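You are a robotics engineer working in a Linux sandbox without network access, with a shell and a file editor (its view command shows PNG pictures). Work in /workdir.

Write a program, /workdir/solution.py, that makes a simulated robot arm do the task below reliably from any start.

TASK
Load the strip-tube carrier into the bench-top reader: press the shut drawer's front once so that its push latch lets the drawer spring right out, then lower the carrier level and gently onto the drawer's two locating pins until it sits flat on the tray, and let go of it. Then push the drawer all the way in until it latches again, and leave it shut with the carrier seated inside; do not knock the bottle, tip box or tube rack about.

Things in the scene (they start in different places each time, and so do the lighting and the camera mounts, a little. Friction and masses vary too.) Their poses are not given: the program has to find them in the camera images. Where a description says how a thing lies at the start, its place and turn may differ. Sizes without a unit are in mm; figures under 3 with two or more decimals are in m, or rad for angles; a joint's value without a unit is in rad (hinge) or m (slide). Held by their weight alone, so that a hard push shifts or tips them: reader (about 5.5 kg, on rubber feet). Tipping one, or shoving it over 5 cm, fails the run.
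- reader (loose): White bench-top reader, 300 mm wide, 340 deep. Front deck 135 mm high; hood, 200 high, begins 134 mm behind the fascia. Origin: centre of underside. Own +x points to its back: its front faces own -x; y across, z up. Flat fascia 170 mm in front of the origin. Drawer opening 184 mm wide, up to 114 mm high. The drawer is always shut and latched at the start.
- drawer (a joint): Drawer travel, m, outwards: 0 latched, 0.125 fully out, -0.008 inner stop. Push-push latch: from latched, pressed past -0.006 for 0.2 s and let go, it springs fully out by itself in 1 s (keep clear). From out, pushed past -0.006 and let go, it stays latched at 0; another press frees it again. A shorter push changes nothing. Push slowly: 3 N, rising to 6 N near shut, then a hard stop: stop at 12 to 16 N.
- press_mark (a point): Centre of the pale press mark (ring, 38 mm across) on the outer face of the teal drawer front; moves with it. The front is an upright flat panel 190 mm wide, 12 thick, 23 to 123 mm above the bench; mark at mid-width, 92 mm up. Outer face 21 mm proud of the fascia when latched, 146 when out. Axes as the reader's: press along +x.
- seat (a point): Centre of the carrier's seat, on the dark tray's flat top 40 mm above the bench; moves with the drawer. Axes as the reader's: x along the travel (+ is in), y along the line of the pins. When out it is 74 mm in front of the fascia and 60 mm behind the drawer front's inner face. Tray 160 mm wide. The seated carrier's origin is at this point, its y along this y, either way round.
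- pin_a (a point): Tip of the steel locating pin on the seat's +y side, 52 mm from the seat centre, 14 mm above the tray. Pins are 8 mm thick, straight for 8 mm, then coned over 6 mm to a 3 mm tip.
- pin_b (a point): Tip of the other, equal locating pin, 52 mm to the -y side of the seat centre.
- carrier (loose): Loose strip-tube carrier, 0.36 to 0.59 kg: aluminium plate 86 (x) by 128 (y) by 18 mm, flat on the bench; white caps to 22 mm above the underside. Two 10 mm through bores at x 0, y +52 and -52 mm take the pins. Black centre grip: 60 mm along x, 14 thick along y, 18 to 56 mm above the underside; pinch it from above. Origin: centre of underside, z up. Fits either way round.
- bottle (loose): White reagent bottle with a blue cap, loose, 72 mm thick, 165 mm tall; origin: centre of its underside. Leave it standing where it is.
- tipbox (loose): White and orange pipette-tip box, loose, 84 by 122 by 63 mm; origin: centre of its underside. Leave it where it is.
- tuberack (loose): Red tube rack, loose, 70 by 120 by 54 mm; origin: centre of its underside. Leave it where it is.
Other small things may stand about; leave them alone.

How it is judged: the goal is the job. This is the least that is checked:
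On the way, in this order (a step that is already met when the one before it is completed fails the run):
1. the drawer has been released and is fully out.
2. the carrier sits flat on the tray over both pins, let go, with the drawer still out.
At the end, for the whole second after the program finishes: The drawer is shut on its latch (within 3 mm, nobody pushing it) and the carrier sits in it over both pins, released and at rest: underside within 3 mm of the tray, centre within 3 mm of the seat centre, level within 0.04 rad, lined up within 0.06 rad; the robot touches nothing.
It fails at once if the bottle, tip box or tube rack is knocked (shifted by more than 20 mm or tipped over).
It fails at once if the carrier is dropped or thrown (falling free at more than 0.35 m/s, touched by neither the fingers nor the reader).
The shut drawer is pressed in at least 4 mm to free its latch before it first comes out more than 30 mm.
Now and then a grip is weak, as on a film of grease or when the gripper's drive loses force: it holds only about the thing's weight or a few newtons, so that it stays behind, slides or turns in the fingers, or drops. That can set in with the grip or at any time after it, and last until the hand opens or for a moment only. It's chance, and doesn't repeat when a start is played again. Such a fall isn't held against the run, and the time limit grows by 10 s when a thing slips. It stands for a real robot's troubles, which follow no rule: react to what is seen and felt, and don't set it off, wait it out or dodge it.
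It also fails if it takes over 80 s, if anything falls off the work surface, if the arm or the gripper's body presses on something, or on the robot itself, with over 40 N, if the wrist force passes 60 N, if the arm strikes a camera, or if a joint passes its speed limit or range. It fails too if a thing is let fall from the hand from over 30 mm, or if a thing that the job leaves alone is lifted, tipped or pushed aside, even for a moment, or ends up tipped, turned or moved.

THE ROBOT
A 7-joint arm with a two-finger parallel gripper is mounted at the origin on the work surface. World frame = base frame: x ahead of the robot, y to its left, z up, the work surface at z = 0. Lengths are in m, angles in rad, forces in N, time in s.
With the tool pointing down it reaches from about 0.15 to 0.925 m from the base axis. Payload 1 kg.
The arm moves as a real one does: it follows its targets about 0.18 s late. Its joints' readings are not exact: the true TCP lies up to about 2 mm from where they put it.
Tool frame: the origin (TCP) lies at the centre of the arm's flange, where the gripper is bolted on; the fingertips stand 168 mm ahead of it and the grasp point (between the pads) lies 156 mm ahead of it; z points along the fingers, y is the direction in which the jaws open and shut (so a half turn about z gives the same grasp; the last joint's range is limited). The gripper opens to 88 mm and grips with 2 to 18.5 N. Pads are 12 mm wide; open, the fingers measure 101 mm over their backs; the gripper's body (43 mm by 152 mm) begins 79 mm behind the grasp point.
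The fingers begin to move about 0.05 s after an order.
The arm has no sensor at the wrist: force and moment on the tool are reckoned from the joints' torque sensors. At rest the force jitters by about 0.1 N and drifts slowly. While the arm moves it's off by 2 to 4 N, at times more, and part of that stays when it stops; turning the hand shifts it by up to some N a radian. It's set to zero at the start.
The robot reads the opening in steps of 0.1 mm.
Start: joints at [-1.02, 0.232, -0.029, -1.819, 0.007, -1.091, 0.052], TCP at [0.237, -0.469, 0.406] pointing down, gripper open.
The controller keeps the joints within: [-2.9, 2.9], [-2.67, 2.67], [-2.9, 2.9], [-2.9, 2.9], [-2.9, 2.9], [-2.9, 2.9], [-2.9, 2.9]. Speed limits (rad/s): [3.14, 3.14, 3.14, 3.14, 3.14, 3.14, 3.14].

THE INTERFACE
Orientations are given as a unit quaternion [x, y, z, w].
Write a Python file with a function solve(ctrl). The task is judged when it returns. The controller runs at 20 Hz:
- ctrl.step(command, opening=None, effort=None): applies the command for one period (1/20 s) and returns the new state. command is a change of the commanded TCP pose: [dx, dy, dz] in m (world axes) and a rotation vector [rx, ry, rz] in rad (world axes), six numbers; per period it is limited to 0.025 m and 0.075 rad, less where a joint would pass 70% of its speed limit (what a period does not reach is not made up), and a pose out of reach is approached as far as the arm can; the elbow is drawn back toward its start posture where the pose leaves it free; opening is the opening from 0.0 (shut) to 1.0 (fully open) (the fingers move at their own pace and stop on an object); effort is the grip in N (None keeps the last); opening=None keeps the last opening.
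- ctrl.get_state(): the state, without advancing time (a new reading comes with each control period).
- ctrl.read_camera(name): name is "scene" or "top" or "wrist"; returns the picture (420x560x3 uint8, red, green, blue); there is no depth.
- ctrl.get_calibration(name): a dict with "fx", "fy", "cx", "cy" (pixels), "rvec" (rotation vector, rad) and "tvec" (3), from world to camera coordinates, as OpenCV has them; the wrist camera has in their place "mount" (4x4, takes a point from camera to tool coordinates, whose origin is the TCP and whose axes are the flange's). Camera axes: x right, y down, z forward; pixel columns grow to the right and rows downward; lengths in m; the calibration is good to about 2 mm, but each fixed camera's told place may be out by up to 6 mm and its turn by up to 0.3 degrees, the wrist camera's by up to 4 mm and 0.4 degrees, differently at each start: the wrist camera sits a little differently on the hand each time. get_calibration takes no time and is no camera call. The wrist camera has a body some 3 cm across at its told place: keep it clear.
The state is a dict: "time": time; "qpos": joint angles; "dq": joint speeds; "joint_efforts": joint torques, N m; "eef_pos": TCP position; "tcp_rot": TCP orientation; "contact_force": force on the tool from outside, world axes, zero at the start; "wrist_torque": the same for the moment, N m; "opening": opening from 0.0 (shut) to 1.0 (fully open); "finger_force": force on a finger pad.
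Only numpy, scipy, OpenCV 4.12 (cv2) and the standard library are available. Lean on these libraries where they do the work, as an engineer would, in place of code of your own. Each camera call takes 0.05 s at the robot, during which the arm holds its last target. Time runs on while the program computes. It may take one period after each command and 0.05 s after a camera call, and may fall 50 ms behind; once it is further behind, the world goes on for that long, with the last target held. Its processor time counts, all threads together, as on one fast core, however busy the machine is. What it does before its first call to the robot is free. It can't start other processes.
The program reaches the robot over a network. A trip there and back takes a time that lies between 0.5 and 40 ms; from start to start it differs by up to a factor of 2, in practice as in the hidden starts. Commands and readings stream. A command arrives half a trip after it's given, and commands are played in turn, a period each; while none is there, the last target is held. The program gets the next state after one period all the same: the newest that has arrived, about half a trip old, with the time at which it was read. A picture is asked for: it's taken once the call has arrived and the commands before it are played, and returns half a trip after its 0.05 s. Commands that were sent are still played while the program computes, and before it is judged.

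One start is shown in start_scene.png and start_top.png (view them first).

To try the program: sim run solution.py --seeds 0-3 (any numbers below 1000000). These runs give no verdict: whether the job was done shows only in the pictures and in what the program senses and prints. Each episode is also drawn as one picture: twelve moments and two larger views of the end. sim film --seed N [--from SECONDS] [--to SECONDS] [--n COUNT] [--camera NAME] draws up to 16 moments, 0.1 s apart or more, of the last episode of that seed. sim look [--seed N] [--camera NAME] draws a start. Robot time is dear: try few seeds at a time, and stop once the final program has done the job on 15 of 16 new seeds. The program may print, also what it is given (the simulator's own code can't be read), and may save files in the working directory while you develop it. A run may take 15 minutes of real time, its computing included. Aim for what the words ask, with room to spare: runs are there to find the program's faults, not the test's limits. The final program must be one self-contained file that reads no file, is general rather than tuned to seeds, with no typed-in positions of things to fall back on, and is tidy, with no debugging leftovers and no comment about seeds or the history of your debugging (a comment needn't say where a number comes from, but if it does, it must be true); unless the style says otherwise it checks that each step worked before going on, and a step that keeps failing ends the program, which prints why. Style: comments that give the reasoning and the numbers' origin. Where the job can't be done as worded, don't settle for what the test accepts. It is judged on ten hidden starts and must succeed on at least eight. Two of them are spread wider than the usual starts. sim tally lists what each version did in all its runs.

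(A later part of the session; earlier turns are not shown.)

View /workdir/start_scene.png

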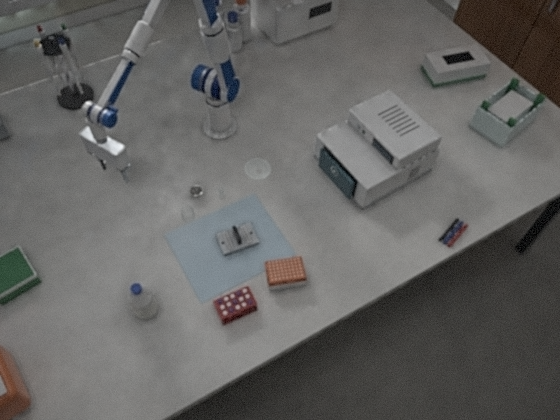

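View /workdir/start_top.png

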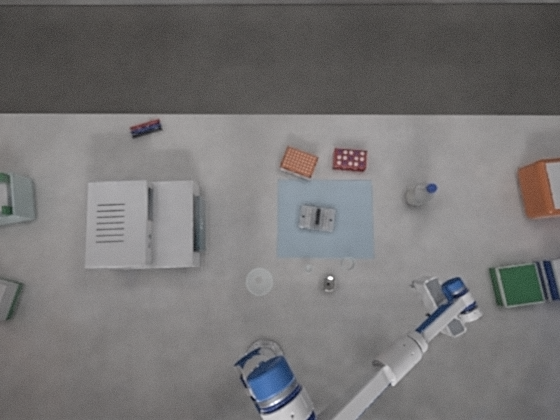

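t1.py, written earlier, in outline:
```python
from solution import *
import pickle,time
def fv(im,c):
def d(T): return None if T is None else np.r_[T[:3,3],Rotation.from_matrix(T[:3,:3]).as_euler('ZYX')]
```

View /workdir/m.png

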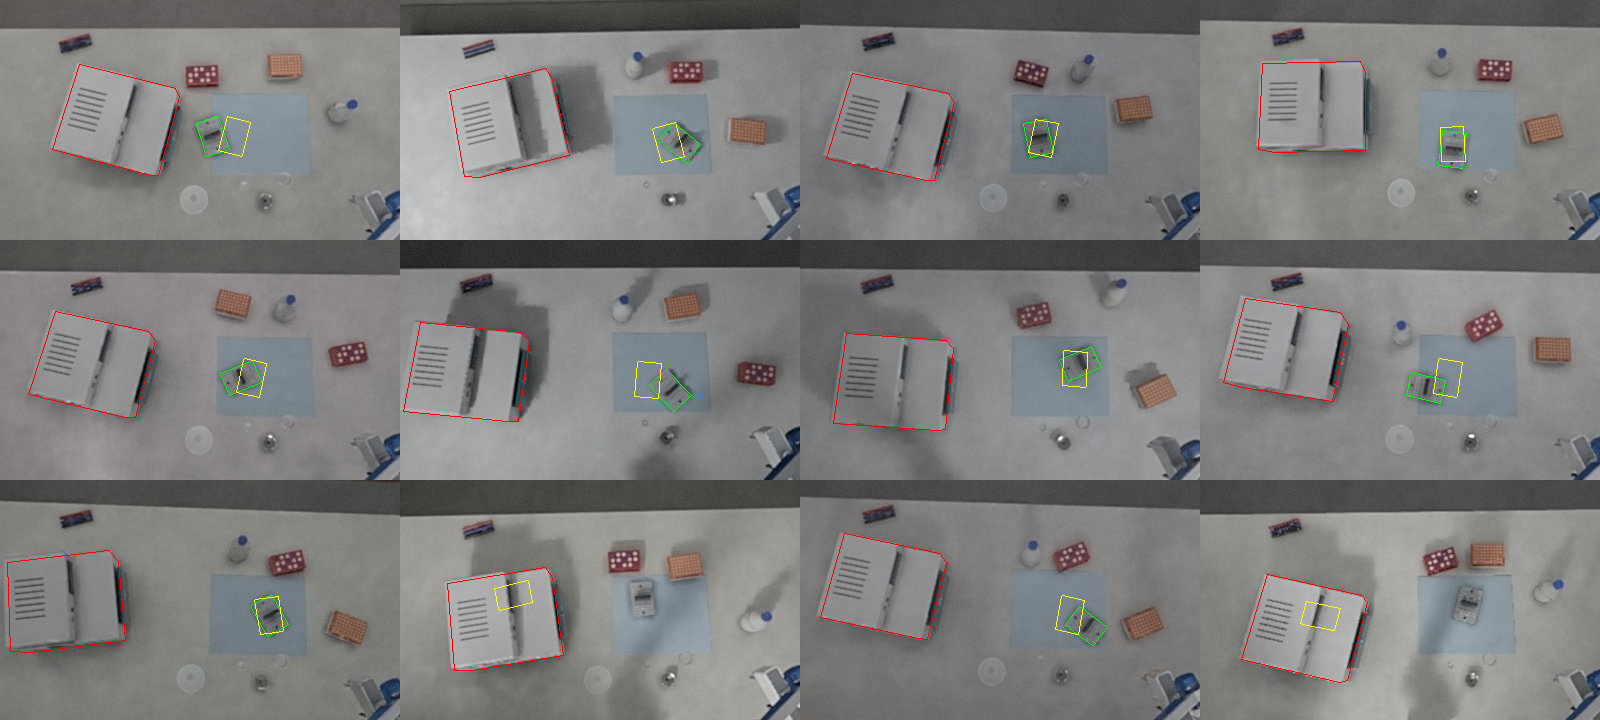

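```bash
cd /workdir; cat > t2.py <<'E'
from t1 import *
D=pickle.load(open('d/p1.pkl','rb'));c=D['cal']['wrist'];rows=[]
J=lambda g:cv2.applyColorMap(np.clip(g*640,0,255).astype('u1'),cv2.COLORMAP_JET)
for n,im,s,*_ in D['shots']:
    v=View(im,c,np.eye(4))
    if n in('f170','fpre','s200'):
        g,b=v.colour();rows.append(np.hstack([J(g),J(b+.1),J((g>.17)*1.)]))
cv2.imwrite('m.png',np.vstack(rows))
for s in range(12):
    D=pickle.load(open(f'd/s{s}.pkl','rb'));top=fv(np.mean(D['img']['top'],0),D['cal']['top'])
    g,b=top.colour();o=[]
    for p in regions(b>.17,15):
        ce,si,_=cv2.minAreaRect(top.on_plane(p,.16)[:,:2].astype('f4'))
        o.append((np.round(ce,2).tolist(),np.round(np.array(si)*1e3).tolist(),len(p),round(float(b[p[:,1],p[:,0]].max()),2)))
    print(s,[x for x in o if x[0][0]>.33],b[200:240,350:360].mean())
E
python3 t2.py
```

View /workdir/m.png

```text
0 [([0.8, 0.42], [23.0, 95.0], 157, 0.32), ([0.59, -0.5], [33.0, 27.0], 78, 0.49)] 0.06170479
1 [([0.79, 0.43], [12.0, 90.0], 80, 0.24), ([0.75, -0.12], [28.0, 29.0], 66, 0.48)] 0.047396727
2 [([0.8, 0.43], [25.0, 97.0], 185, 0.32), ([0.76, -0.3], [27.0, 34.0], 69, 0.46)] 0.07202115
3 [([0.8, 0.42], [22.0, 95.0], 145, 0.31), ([0.75, -0.11], [32.0, 24.0], 62, 0.45)] 0.05748106
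4 [([0.79, 0.42], [21.0, 91.0], 132, 0.29), ([0.75, -0.29], [29.0, 31.0], 70, 0.46)] 0.056381807
5 [([0.8, 0.42], [24.0, 95.0], 161, 0.35), ([0.73, -0.08], [31.0, 32.0], 79, 0.54)] 0.06282216
6 [([0.8, 0.42], [23.0, 98.0], 169, 0.32), ([0.81, -0.41], [27.0, 29.0], 66, 0.42)] 0.050701752
7 [([0.79, 0.42], [23.0, 92.0], 151, 0.32), ([0.65, 0.02], [31.0, 30.0], 81, 0.54)] 0.0725051
8 [([0.8, 0.42], [22.0, 93.0], 149, 0.3), ([0.74, -0.15], [24.0, 28.0], 56, 0.43)] 0.053560115
9 [([0.8, 0.42], [22.0, 93.0], 147, 0.28), ([0.48, -0.54], [31.0, 27.0], 76, 0.46)] 0.052884646
10 [([0.8, 0.42], [16.0, 90.0], 108, 0.24), ([0.71, -0.11], [28.0, 27.0], 67, 0.44)] 0.052779254
11 [([0.79, 0.42], [19.0, 89.0], 112, 0.26), ([0.58, -0.51], [34.0, 27.0], 80, 0.51)] 0.049880385
```

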